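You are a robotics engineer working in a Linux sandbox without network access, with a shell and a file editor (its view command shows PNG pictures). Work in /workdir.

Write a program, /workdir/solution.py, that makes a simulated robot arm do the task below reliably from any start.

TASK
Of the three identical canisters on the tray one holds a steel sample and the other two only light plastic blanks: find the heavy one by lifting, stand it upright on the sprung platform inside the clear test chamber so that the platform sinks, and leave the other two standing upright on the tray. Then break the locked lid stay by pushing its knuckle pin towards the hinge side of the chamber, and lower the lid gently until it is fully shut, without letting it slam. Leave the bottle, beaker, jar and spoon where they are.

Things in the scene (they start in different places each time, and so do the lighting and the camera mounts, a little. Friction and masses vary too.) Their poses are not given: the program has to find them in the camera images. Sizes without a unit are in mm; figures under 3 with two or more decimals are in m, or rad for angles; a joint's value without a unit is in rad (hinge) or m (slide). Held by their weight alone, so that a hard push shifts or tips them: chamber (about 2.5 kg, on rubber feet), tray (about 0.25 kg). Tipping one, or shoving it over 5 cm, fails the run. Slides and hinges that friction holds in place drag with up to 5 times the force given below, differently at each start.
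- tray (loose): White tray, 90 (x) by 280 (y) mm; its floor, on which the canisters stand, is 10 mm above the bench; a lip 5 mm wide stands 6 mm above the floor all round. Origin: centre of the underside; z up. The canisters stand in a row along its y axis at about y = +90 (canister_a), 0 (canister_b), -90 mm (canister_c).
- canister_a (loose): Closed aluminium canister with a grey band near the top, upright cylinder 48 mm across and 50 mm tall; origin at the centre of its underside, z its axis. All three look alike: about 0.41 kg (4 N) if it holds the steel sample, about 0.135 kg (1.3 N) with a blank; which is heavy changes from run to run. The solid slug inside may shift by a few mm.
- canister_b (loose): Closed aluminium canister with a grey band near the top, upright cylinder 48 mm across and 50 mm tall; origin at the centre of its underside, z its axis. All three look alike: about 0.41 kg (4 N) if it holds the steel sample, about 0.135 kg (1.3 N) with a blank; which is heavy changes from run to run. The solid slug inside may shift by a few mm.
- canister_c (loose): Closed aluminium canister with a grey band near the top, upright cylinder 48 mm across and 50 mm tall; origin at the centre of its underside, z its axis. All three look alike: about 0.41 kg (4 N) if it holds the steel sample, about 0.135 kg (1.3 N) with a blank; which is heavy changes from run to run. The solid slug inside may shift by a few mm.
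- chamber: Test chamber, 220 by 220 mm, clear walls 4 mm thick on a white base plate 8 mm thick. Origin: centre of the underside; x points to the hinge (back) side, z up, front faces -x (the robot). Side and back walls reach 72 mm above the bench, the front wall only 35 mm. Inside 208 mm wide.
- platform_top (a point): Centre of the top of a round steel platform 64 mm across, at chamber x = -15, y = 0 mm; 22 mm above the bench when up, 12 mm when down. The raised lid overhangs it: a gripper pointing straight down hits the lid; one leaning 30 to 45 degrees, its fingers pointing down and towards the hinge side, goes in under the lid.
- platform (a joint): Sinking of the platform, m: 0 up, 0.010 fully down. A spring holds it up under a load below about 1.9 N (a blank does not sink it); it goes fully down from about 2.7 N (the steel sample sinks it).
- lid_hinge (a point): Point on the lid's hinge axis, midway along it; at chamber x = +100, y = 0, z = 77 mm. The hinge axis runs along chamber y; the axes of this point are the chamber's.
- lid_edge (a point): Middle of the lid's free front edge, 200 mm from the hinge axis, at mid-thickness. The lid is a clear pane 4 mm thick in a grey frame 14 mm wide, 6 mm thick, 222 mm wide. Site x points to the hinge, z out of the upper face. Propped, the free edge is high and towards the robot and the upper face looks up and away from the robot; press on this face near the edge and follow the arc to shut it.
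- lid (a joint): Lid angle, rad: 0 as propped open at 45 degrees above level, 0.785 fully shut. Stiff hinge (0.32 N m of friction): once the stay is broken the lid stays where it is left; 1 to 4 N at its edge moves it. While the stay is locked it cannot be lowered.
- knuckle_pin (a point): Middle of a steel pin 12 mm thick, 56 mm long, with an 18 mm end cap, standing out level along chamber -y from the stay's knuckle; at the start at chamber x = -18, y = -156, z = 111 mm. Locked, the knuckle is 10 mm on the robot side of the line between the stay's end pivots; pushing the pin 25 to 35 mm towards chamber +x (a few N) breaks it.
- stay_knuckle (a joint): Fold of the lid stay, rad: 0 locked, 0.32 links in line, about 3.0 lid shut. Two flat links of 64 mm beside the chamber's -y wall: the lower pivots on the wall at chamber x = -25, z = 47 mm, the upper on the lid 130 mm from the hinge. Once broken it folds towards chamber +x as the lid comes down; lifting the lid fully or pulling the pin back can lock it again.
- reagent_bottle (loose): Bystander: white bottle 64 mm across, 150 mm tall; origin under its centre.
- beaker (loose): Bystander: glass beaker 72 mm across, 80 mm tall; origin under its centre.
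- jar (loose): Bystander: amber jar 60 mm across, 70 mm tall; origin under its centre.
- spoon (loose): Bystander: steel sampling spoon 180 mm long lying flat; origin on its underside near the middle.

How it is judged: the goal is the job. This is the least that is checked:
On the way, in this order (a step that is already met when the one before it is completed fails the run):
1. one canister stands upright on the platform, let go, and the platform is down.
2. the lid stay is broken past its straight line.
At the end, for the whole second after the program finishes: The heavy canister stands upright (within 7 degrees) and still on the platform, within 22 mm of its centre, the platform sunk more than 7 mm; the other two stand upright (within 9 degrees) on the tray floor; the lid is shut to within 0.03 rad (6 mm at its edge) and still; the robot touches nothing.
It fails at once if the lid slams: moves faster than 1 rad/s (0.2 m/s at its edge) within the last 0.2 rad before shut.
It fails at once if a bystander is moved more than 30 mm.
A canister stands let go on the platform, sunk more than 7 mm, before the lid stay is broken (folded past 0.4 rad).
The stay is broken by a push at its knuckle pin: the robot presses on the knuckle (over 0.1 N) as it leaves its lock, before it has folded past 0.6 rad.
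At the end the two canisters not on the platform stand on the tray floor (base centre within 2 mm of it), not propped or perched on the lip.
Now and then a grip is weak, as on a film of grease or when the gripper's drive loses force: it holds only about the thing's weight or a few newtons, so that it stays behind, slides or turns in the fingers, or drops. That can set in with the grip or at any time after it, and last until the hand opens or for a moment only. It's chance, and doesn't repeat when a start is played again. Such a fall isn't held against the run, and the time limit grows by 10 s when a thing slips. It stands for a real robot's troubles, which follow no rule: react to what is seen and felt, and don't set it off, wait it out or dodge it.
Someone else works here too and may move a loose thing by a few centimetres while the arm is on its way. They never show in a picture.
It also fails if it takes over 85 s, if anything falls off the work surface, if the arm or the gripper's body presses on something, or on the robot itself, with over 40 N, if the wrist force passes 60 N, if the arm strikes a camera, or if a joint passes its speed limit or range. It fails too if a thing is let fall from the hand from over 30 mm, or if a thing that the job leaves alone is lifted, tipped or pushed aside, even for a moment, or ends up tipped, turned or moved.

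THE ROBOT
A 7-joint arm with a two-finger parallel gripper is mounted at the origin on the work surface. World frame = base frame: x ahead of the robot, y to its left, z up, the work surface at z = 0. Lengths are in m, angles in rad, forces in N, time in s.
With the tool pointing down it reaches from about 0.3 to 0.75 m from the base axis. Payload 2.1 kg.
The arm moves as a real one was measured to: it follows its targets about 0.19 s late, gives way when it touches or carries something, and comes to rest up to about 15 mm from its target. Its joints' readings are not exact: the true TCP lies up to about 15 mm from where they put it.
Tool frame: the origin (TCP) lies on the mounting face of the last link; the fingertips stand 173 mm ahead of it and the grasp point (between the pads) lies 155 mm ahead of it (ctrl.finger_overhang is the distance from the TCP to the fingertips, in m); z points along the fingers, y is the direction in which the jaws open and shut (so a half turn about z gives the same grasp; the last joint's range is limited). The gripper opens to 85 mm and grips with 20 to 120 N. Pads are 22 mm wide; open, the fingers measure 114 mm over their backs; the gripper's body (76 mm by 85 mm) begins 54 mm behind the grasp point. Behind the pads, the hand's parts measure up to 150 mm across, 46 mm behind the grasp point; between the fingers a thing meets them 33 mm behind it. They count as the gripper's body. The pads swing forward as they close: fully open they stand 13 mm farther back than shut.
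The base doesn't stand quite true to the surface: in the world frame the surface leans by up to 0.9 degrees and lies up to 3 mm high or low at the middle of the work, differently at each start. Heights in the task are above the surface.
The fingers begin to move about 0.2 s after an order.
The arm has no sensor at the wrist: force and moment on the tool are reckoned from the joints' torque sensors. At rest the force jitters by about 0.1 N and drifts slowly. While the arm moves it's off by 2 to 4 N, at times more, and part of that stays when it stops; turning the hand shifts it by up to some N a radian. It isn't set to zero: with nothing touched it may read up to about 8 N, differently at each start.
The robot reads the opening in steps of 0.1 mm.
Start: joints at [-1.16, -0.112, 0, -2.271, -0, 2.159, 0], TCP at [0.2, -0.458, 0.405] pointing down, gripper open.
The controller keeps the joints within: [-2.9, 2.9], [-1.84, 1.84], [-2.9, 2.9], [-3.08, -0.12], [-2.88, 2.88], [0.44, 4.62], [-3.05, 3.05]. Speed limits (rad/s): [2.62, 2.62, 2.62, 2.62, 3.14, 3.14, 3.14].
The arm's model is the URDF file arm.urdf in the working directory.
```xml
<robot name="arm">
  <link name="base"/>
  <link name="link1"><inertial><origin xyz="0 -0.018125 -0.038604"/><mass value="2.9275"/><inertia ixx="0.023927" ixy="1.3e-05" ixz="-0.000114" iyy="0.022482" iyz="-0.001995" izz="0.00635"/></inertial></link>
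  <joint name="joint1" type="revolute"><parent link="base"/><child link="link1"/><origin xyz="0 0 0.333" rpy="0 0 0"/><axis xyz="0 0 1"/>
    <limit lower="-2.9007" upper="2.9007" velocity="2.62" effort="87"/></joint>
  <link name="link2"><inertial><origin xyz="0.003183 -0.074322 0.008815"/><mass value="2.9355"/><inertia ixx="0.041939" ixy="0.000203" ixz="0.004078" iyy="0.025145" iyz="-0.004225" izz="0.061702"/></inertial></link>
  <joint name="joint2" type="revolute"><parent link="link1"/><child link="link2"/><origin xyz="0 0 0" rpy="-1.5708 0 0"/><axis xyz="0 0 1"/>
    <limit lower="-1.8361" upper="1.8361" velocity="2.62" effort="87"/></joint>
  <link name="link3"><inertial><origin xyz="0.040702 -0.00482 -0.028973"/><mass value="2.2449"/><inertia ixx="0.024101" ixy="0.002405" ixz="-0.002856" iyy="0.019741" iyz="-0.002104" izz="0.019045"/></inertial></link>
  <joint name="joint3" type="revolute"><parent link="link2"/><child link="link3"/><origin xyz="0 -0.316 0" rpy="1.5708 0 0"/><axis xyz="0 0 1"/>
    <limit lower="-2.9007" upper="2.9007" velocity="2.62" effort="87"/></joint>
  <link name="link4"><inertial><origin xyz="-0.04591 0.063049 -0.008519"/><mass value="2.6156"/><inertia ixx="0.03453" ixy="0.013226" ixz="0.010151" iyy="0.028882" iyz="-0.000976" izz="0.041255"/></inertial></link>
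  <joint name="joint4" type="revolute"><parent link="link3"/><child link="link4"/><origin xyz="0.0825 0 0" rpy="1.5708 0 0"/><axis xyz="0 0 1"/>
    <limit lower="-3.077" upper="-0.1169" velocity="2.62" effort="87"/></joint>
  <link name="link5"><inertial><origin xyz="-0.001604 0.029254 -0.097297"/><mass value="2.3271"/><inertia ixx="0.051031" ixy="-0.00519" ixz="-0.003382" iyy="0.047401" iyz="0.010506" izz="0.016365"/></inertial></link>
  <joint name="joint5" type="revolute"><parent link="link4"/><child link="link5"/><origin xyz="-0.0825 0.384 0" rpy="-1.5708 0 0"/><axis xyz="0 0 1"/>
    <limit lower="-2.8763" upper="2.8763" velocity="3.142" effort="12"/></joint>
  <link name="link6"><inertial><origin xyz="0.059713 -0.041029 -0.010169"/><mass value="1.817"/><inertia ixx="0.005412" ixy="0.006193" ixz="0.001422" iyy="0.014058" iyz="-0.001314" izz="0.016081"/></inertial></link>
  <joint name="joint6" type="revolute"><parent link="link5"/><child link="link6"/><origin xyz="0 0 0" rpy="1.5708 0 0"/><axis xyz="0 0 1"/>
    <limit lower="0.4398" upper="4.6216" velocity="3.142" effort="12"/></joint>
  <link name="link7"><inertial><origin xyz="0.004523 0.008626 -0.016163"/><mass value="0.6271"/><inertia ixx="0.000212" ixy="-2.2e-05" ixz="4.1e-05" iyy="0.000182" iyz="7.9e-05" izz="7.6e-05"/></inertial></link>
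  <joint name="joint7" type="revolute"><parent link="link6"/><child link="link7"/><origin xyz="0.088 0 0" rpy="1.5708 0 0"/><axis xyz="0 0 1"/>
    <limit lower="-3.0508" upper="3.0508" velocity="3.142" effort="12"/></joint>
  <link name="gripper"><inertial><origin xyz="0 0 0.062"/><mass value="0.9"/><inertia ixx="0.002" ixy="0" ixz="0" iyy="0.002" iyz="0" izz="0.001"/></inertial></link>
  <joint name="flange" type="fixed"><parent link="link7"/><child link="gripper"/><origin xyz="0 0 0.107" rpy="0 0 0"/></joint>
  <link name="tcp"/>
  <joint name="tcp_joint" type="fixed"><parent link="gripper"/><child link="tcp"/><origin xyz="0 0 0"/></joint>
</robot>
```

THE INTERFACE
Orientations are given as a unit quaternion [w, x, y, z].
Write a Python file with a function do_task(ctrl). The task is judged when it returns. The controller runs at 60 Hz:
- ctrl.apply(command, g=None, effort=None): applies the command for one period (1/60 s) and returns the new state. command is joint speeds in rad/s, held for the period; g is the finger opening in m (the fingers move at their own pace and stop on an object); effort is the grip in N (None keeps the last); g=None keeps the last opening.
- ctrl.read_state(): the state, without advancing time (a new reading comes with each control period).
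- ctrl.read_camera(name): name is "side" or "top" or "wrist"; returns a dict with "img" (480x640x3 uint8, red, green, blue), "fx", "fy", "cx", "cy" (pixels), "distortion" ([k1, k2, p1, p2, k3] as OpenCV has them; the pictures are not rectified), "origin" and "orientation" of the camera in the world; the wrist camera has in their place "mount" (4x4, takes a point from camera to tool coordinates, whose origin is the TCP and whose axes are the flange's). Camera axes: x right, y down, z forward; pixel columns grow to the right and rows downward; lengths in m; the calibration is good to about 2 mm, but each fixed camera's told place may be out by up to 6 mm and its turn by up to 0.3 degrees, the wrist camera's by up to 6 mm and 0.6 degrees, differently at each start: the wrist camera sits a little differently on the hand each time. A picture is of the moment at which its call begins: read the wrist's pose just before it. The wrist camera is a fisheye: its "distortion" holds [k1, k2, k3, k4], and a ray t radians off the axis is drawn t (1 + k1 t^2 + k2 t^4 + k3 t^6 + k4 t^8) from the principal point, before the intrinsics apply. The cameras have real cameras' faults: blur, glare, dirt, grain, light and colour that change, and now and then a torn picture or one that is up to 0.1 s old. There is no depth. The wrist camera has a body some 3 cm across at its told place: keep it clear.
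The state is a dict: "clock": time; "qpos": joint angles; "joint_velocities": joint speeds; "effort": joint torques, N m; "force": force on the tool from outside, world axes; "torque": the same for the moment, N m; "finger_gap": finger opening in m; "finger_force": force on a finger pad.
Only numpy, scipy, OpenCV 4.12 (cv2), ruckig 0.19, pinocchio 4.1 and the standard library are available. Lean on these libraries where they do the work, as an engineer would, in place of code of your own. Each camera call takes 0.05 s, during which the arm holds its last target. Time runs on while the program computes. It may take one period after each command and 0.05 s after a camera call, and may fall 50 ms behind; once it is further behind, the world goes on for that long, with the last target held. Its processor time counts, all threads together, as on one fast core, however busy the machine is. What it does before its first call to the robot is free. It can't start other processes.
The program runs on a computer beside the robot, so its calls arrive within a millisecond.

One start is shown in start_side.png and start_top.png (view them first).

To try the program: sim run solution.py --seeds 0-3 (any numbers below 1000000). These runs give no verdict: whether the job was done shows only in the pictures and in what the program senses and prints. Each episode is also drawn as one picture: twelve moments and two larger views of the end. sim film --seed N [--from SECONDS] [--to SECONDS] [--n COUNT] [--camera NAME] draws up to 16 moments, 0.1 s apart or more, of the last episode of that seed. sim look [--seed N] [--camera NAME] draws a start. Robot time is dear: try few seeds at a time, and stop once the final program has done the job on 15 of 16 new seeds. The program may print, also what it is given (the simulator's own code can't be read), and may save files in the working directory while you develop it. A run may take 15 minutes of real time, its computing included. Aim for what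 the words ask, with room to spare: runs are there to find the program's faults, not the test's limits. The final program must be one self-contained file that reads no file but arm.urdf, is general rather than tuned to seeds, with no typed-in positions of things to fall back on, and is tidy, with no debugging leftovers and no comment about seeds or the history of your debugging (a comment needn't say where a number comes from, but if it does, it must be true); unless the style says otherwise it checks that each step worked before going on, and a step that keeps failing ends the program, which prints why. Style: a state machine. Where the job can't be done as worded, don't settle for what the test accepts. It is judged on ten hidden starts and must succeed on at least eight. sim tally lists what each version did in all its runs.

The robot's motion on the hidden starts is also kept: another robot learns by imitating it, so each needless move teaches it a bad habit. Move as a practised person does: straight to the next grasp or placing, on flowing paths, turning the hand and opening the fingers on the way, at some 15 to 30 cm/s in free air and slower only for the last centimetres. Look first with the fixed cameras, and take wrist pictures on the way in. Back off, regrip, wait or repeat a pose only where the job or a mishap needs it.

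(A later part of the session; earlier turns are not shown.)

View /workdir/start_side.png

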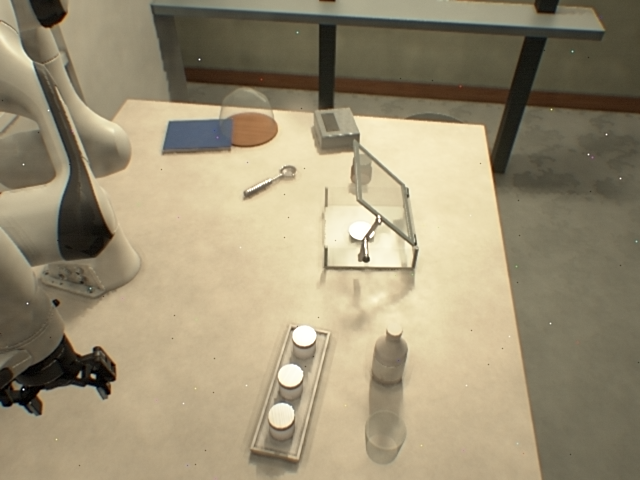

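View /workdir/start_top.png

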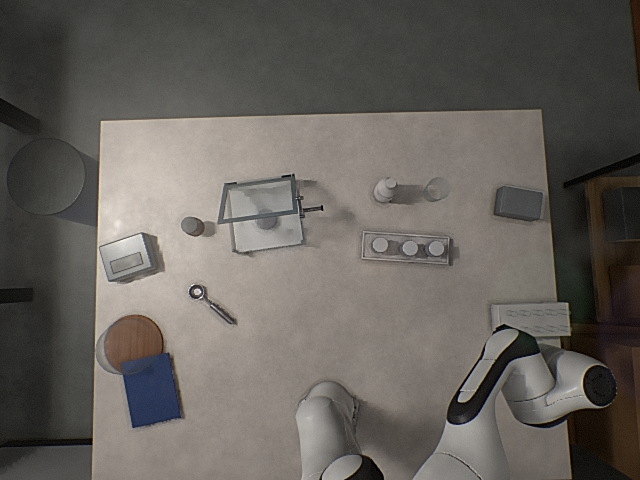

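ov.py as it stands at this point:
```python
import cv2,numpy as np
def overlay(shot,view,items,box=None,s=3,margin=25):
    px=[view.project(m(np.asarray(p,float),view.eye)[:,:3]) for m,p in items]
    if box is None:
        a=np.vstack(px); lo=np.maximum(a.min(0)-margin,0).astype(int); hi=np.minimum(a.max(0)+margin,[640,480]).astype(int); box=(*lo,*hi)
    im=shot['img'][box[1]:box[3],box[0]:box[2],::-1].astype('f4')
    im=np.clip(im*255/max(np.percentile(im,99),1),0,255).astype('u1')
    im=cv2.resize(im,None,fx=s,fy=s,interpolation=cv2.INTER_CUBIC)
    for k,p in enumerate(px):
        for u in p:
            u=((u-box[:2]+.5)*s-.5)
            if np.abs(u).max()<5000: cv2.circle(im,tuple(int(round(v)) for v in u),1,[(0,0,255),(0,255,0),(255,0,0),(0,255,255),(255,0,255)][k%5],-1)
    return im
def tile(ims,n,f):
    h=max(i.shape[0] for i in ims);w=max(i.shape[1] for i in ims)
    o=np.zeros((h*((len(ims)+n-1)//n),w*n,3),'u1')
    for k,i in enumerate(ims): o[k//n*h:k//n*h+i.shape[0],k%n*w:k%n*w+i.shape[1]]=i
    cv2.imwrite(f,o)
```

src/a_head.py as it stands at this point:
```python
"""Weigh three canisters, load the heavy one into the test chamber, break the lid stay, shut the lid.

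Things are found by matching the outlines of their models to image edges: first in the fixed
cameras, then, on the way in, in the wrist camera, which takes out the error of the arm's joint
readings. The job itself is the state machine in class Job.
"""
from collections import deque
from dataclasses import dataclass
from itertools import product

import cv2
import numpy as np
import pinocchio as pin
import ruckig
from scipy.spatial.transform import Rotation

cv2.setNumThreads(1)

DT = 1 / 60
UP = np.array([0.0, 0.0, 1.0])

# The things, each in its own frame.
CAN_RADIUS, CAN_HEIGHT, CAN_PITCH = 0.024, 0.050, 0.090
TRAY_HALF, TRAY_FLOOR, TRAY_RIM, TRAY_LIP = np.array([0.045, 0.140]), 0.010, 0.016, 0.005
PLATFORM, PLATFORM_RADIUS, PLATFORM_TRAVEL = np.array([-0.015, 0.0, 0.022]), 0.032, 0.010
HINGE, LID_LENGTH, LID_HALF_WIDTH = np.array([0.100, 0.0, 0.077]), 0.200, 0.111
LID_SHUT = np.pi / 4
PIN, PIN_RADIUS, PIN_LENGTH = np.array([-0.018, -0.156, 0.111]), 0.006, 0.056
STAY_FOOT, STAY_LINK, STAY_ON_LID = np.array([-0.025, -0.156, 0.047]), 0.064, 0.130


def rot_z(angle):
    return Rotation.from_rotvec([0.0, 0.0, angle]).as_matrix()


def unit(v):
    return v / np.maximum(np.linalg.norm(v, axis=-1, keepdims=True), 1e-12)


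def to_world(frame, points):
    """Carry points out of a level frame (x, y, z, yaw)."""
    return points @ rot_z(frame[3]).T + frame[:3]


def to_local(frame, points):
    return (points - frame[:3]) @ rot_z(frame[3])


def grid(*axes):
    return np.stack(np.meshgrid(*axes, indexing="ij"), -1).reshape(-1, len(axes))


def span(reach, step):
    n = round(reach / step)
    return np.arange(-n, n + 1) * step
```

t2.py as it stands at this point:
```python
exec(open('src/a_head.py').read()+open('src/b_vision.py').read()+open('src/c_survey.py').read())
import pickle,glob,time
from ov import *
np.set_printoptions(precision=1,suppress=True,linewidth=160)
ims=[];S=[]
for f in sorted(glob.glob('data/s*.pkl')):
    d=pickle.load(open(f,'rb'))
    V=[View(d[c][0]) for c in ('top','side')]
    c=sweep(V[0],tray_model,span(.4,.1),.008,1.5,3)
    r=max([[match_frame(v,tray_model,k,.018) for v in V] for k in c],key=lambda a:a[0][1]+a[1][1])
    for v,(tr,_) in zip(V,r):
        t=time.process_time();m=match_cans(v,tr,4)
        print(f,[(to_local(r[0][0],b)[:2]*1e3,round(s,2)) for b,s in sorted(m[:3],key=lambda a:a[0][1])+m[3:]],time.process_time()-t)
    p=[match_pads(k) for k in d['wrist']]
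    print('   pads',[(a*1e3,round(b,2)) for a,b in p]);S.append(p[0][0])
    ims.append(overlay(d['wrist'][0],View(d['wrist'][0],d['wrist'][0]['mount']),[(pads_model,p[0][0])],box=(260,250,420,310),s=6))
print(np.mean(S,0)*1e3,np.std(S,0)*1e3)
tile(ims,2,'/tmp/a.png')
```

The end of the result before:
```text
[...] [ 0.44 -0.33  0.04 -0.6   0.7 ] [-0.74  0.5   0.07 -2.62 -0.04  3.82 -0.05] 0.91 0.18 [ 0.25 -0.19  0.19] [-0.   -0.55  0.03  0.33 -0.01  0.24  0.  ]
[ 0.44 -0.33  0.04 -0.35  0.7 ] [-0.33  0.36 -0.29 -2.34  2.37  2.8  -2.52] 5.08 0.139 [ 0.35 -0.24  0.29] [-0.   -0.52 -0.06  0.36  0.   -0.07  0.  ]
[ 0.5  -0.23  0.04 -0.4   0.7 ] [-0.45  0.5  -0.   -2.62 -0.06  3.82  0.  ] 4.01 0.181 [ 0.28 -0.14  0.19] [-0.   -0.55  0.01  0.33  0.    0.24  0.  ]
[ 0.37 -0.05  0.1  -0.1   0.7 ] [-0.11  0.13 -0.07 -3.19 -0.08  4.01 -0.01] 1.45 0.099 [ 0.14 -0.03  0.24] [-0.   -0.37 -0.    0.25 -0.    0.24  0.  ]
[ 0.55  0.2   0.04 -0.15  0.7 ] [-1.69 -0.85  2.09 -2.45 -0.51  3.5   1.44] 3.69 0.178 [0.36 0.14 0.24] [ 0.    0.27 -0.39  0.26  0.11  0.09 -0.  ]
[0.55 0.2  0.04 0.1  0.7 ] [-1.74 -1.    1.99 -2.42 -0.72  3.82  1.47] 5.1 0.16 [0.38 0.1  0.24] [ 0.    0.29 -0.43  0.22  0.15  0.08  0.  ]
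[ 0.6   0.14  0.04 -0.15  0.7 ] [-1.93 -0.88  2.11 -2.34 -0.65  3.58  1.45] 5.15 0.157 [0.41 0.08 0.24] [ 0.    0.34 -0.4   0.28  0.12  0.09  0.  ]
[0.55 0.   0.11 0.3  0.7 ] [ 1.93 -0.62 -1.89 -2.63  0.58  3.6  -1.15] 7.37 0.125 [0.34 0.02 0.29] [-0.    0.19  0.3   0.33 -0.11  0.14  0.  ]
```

```bash
cd /workdir; sed -i 's/^from scipy.spatial/from scipy.interpolate import BSpline\nfrom scipy.spatial/' src/a_head.py
cat > src/d_arm.py <<'E'
# ---------------------------------------------------------------- the arm

GRASP_POINT = 0.155
LAG = 0.19
ELBOW_LIMIT = -2.98


@dataclass
class Pose:
    """The grasp point, the fingers' bearing and their angle from straight down; the jaws open level."""
    point: np.ndarray
    yaw: float
    lean: float

    @property
    def axes(self):
        return Rotation.from_euler("ZYX", [self.yaw, -self.lean, np.pi]).as_matrix()

    def moved(self, by):
        return Pose(self.point + by, self.yaw, self.lean)


class Kinematics:
    def __init__(self):
        self.model = pin.buildModelFromUrdf("arm.urdf")
        tcp = self.model.frames[self.model.getFrameId("tcp")]
        ahead = tcp.placement * pin.SE3(np.eye(3), GRASP_POINT * UP)
        self.grasp = self.model.addFrame(pin.Frame("grasp", tcp.parentJoint, ahead, pin.FrameType.OP_FRAME))
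        self.data = self.model.createData()

    def hand(self, q):
        pin.framesForwardKinematics(self.model, self.data, q)
        return self.data.oMf[self.grasp].copy()

    def pose(self, q):
        hand = self.hand(q)
        axes = hand.rotation
        return Pose(hand.translation.copy(), np.arctan2(axes[0, 1], -axes[1, 1]), np.arctan2(axes[2, 0], -axes[2, 2]))

    def jacobian(self, q):
        return pin.computeFrameJacobian(self.model, self.data, q, self.grasp, pin.LOCAL_WORLD_ALIGNED)

    def solve(self, pose, q):
        """Joints for a pose, starting from q.

        Place and tilt are met closely. The bearing is traded against rolling the upper arm and the
        forearm, which keeps the wrist from flipping, and the tilt against the elbow's end stop.
        """
        weights = np.array([100, 100, 100, 5, 5, 1.0])
        for _ in range(20):
            now = self.pose(q)
            tilt = pin.log3(Pose(pose.point, now.yaw, pose.lean).axes @ self.hand(q).rotation.T)
            error = np.r_[pose.point - now.point, tilt[:2], pose.yaw - now.yaw]
            pull = np.array([0, 0, 0.3, 10.0 * (q[3] < ELBOW_LIMIT), 0.2, 0, 0])
            rest = np.array([0, 0, 0, ELBOW_LIMIT, 0, 0, 0])
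            step = np.linalg.lstsq(np.vstack([weights[:, None] * self.jacobian(q), np.diag(pull)]),
                                   np.r_[weights * error, pull * (rest - q)], rcond=None)[0]
            size = np.abs(step).max()
            q = q + step * min(1.0, 0.4 / (size + 1e-9))
            if size < 3e-4:
                break
        return q


class Path:
    """A spline in joint space that cuts the corners at its waypoints, run at a speed that suits each stretch."""

    BRAKE = 0.5

    def __init__(self, kinematics, corners, speed, last_stretch, last_speed):
        degree = min(2, len(corners) - 1)
        knots = np.r_[[0] * degree, np.linspace(0, 1, len(corners) - degree + 1), [1] * degree]
        self.joints = BSpline(knots, np.array(corners), degree)(np.linspace(0, 1, 40 * len(corners)))
        moves = np.diff([kinematics.hand(q).translation for q in self.joints], axis=0)
        turns = np.abs(np.diff(self.joints, axis=0)).max(1)
        lengths = np.maximum(np.linalg.norm(moves, axis=1), 0.2 * turns) + 1e-9
        self.marks = np.r_[0, np.cumsum(lengths)]
        self.length = self.marks[-1]
        bend = np.linalg.norm(np.diff(moves / lengths[:, None], axis=0), axis=1) / lengths[1:]
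        self.limits = np.r_[speed, np.minimum(speed, np.sqrt(1.0 / (bend + 1e-6))), speed]
        slow = self.marks >= self.length - last_stretch
        self.limits[slow] = np.minimum(self.limits[slow], last_speed)
        for i in reversed(range(len(lengths))):
            self.limits[i] = min(self.limits[i], np.sqrt(self.limits[i + 1] ** 2 + 2 * self.BRAKE * lengths[i]))

    def at(self, travelled):
        return np.array([np.interp(travelled, self.marks, column) for column in self.joints.T])


class Glide:
    """A jerk-limited approach to a target that may change on the way."""

    def __init__(self, size, speed, acceleration, jerk):
        self.otg, self.input, self.output = ruckig.Ruckig(size, DT), ruckig.InputParameter(size), ruckig.OutputParameter(size)
        self.input.max_velocity = [speed] * size
        self.input.max_acceleration = [acceleration] * size
        self.input.max_jerk = [jerk] * size
        self.input.current_position = self.input.target_position = [0.0] * size
        self.value, self.done = np.zeros(size), True

    def aim(self, target):
        self.input.target_position = list(target)
        self.done = False

    def brake(self):
        self.input.control_interface = ruckig.ControlInterface.Velocity

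    def step(self):
        if not self.done:
            self.done = self.otg.update(self.input, self.output) == ruckig.Result.Finished
            self.output.pass_to_input(self.input)
            self.value = np.array(self.output.new_position)
        return self.value


class Arm:
    """Runs paths one control period at a time; a path's end can be moved while it runs."""

    def __init__(self, ctrl, kinematics):
        self.ctrl, self.kinematics = ctrl, kinematics
        self.state = ctrl.read_state()
        self.reference = np.array(self.state["qpos"])
        self.target = self.reference.copy()
        self.trim = np.zeros(7)
        self.trimming = False
        self.opening, self.effort = None, None
        self.path = None

    @property
    def clock(self):
        return self.state["clock"]

    @property
    def pose(self):
        return self.kinematics.pose(self.state["qpos"])

    @property
    def remaining(self):
        return self.path.length - self.progress.value[0]

    @property
    def moving(self):
        return self.path is not None and not (self.progress.done and self.shift.done)

    def start(self, poses, speed=0.27, last_stretch=0.0, last_speed=0.05):
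        corners = [self.reference]
        for pose in poses:
            corners.append(self.kinematics.solve(pose, corners[-1]))
        self.path = Path(self.kinematics, corners, speed, last_stretch, last_speed if last_stretch else speed)
        self.progress, self.shift = Glide(1, speed, 0.8, 6.0), Glide(7, 0.4, 1.5, 12.0)
        self.progress.aim([self.path.length])

    def retarget(self, pose):
        end = self.path.joints[-1]
        self.shift.aim(self.kinematics.solve(pose, end) - end)

    def tick(self):
        if self.moving:
            self.progress.input.max_velocity = [np.interp(self.progress.value[0], self.path.marks, self.path.limits)]
            self.reference = self.path.at(self.progress.step()[0]) + self.shift.step()
        command = np.clip((self.reference + self.trim - self.target) / DT, -2.0, 2.0)
        self.target = self.target + command * DT
        self.state = self.ctrl.apply(command, self.opening, self.effort)


E
cat > src/rec.py <<'E'


import pickle as _pk, time as _tm
class _Rec:
    def __init__(s,c): s.c=c; s.log=[]; s.shots=[]; s.notes=[]; s.finger_overhang=c.finger_overhang
    def read_state(s): return s.c.read_state()
    def apply(s,u,g=None,effort=None):
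        st=s.c.apply(u,g,effort); s.log.append(dict(st,u=np.array(u),g=g)); return st
    def read_camera(s,n):
        st=s.c.read_state(); k=s.c.read_camera(n); s.shots.append((n,st,k)); return k
_task=do_task
def do_task(ctrl):
    global REC
    r=REC=_Rec(ctrl)
    try: _task(r)
    finally:
        n=int(abs(r.shots[0][2]['origin'][0])*1e7)%100000
        _pk.dump((r.log,r.shots,r.notes),open(f'data/r{n}.pkl','wb')); print('rec',n)
E
cat > src/x1.py <<'E'
def do_task(ctrl):
    K=Kinematics(); arm=Arm(ctrl,K)
    V=[View(ctrl.read_camera(c)) for c in ('top','side')]; ctrl.read_camera('wrist')
    out=[]
    for model in (chamber_model,tray_model):
        c=sweep(V[0],model,span(.4,.1),.008,1.5,3)
        r=max([[match_frame(v,model,k,.018) for v in V] for k in c],key=lambda a:a[0][1]+a[1][1])
        out.append((r[0][0]+r[1][0])/2)
    ch,tr=out
    cans=sorted([b for b,_ in match_cans(V[0],tr,3)],key=lambda b:b[1])
    print(ch,cans); REC.notes.append((ch,tr,cans))
    def go(poses,pics=(),wait=1.0,**k):
        arm.start(poses,**k); pics=list(pics)
        while arm.moving:
            arm.tick()
            if pics and arm.remaining<pics[0]: pics.pop(0); ctrl.read_camera('wrist')
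        for _ in range(int(wait*60)): arm.tick()
        print(round(arm.clock,2),((arm.pose.point-K.pose(arm.reference).point)*1e3).round(1),arm.state['force'].round(2),arm.reference.round(2))
    c=cans[0]; g=Pose(c+.035*UP,np.arctan2(c[1],c[0]),.65); z=g.axes[:,2]
    go([g.moved(-.12*z),g.moved(-.06*z)],(.2,.12,.06,.02)); ctrl.read_camera('wrist')
    h=g.moved(-.06*z)
    for dz in (.02,0,.02,.012): go([h.moved(dz*UP)],speed=.08)
    c=cans[2]; g=Pose(c+.035*UP,np.arctan2(c[1],c[0]),.65); z=g.axes[:,2]
    go([g.moved(-.1*z),g.moved(-.06*z)],(.06,.02)); ctrl.read_camera('wrist')
    P=lambda x,y,z,yaw=0,lean=.65:Pose(to_world(ch,np.array([x,y,z])),ch[3]+yaw,lean)
    go([P(-.14,-.1,.14),P(-.13,0,.125),P(-.07,0,.095)],(.15,.08,.03)); ctrl.read_camera('wrist')
    arm.opening=0
    go([P(-.14,0,.14),P(-.14,-.16,.18,.8,.1),P(-.07,-.16,.16,1.57,.28)],(.1,.04)); ctrl.read_camera('wrist')
    for c in ('top','side'): ctrl.read_camera(c)
    go([P(-.09,-.16,.29,1.57,.1),P(-.03,-.04,.29,1.57,0)],(.1,.04)); ctrl.read_camera('wrist')
    for c in ('top','side'): ctrl.read_camera(c)
E
cat src/{a_head,b_vision,c_survey,d_arm,x1,rec}.py > x1.py; sim run x1.py --seeds 2-3
```

```text
seed 2: ran (22.3 s, 0.63 s of it while the program computed)
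  peaks (forces smoothed over 0.04 s; joint_speed as a share of its limit): {'wrist_N': 1.78, 'joint_speed': 0.44}; upsets: ['chamber was moved 19 mm at 12.9 s']
  printed:
    [ 5.71851258e-01  1.45498958e-01 -1.17824822e-06 -1.30131007e-01] [array([ 0.46621709, -0.31347799,  0.0100005 ]), array([ 0.47580736, -0.22346069,  0.01000055]), array([ 0.48845591, -0.13376622,  0.01000035])]
    3.75 [-4.   3.6 -1.5] [ 0.03 -0.03 -1.22] [-0.59  0.26 -0.   -2.74  0.    3.65 -0.  ]
    5.28 [ 2.3 -0.7 -4.1] [ 0.4   1.16 -1.91] [-0.59  0.19 -0.   -2.75  0.    3.59 -0.  ]
    6.77 [-3.4  3.2 -1.5] [ 0.78  0.59 -1.72] [-0.59  0.26 -0.   -2.74  0.    3.65 -0.  ]
    8.25 [ 2.6 -0.9 -4.1] [-1.49  0.3  -3.72] [-0.59  0.19 -0.   -2.75  0.    3.59 -0.  ]
    9.6 [1.1 0.1 0.8] [ 1.01 -0.16 -2.04] [-0.59  0.22 -0.   -2.75  0.    3.62 -0.  ]
    11.97 [-4.3  4.  -0.9] [-0.91  0.29 -0.97] [-0.27  0.19 -0.   -2.9   0.    3.74 -0.  ]
    15.1 [-4.3 -3.8  0.6] [-1.13  1.69 -1.52] [ 0.75  0.3  -0.17 -2.65  0.77  3.61 -0.15]
    18.35 [-3.4 -2.5 -2.7] [-3.32  0.87 -1.71] [-0.1  -0.02 -0.   -2.43  0.41  2.38 -1.85]
    20.85 [-2.2  2.7 -4. ] [-3.37  0.72 -3.88] [ 0.2  -0.01  0.   -2.04 -0.    2.03 -1.24]
    rec 84917
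seed 3: ran (22.47 s, 0.67 s of it while the program computed)
  peaks (forces smoothed over 0.04 s; joint_speed as a share of its limit): {'wrist_N': 1.66, 'joint_speed': 0.47}; upsets: ['chamber was moved 25 mm at 12.8 s']
  printed:
    [ 5.54274057e-01  1.33940117e-01 -3.91222771e-08  2.16604694e-02] [array([ 0.42859233, -0.33223752,  0.00999944]), array([ 0.44199568, -0.24453825,  0.00999942]), array([ 0.45689509, -0.16147107,  0.0099992 ])]
    3.73 [-4.2  3.2 -1.3] [-0.06 -0.29 -0.19] [-0.66  0.24 -0.   -2.8   0.    3.68 -0.  ]
    5.27 [ 1.8 -1.6 -4. ] [-0.64  0.96 -0.74] [-0.66  0.16 -0.   -2.81  0.    3.62 -0.  ]
    6.75 [-3.7  2.8 -1.4] [1.12 1.65 1.72] [-0.66  0.24 -0.   -2.8   0.    3.68 -0.  ]
    8.23 [ 2.1 -1.8 -3.9] [ 0.89  0.02 -1.58] [-0.66  0.16 -0.   -2.81  0.    3.62 -0.  ]
    9.58 [ 0.5 -0.6  0.7] [ 0.5   1.07 -0.06] [-0.66  0.19 -0.   -2.81  0.    3.65 -0.  ]
    12.22 [ 0.6  2.8 -0.9] [-0.58  0.79 -0.58] [-0.34  0.16 -0.   -2.97  0.    3.78 -0.  ]
    15.22 [-5.5 -1.8 -1. ] [-3.35  1.07 -0.25] [ 0.53  0.24 -0.08 -2.78  0.43  3.67 -0.05]
    18.52 [-3.3 -2.4 -2.9] [-0.95 -2.19  0.68] [-0.16  0.03  0.01 -2.36  0.37  2.3  -2.02]
    21.02 [-2.4  3.  -3.8] [-2.2  -1.6  -0.64] [ 0.18 -0.05  0.   -2.09 -0.    2.04 -1.42]
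    rec 66065
seed 2 drawn, picture: /workdir/pics/film_21_2.png
seed 3 drawn, picture: /workdir/pics/film_21_3.png
2 run
```

View /workdir/pics/film_21_3.png

```bash
cd /workdir; cat > lib.py <<'E'
import os
os.environ['OMP_NUM_THREADS']=os.environ['OPENBLAS_NUM_THREADS']='1'
exec(''.join(open(f'src/{n}.py').read() for n in ('a_head','b_vision','c_survey','d_arm')))
import pickle,glob,time,sys
from ov import *
np.set_printoptions(precision=1,suppress=True,linewidth=170)
K=Kinematics()
def campose(st,k,shift):
    T=K.hand(st['qpos']).homogeneous@pin.SE3(np.eye(3),-GRASP_POINT*UP-shift).homogeneous
    return T@k['mount']
def plot(t,series,f,W=1800,H=260):
    ims=[]
    for name,Y in series:
        Y=np.asarray(Y).reshape(len(t),-1); im=np.full((H,W,3),255,'u1'); lo,hi=Y.min(),Y.max()+1e-9
        X=(t-t[0])/(t[-1]-t[0])*(W-60)+55
        for s in range(int(t[0])+1,int(t[-1])+1):
            x=int(np.interp(s,t,X)); cv2.line(im,(x,0),(x,H),(225,)*3); cv2.putText(im,str(s),(x,H-3),0,.4,(0,0,0))
        for v in np.linspace(lo,hi,5):
            y=int(H-15-(v-lo)/(hi-lo)*(H-30)); cv2.line(im,(50,y),(W,y),(225,)*3); cv2.putText(im,f'{v:.3g}',(0,y),0,.4,(0,0,0))
        for j in range(Y.shape[1]):
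            cv2.polylines(im,[np.c_[X,H-15-(Y[:,j]-lo)/(hi-lo)*(H-30)].astype('i4')],0,[(0,0,220),(0,160,0),(220,0,0),(0,160,200),(200,0,200),(160,160,0),(0,0,0)][j%7],1,16)
        cv2.putText(im,name,(60,14),0,.5,(0,0,0)); ims.append(im)
    cv2.imwrite(f,np.vstack(ims))
E
cat > t4.py <<'E'
from lib import *
log,shots,notes=pickle.load(open('data/r66065.pkl','rb'))
A=lambda k:np.array([s[k] for s in log]); t=A('clock');q=A('qpos');tg=shots[0][1]['qpos']+np.cumsum(A('u'),0)/60
P=lambda Q:np.array([K.hand(x).translation for x in Q])
d=np.array([np.interp(t-.19,t,c) for c in tg.T]).T
tau=np.array([pin.computeGeneralizedGravity(K.model,K.data,x).copy() for x in q])
e=A('effort')-tau
plot(t,[('speed',np.linalg.norm(np.gradient(P(q),t,axis=0),axis=1)),('q-delayed target',q-d),('pos err mm',(P(q)-P(d))*1e3),('force',A('force')),('tau-g',e),('qd',A('joint_velocities'))],'/tmp/a.png')
ims=[]
for f in ('r66065','r84917'):
  log,shots,notes=pickle.load(open(f'data/{f}.pkl','rb'))
  ims+=[k['img'][60:400,120:520,::-1] for n,st,k in shots if n=='wrist'][1::][::1][:18]
tile([ims[i] for i in (0,2,4,5,7,8,9,11,14,17,18,20,22,23,25,26,27,29,32,35)],5,'/tmp/b.png')
E
python3 t4.py
```

View /tmp/a.png

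View /tmp/b.png

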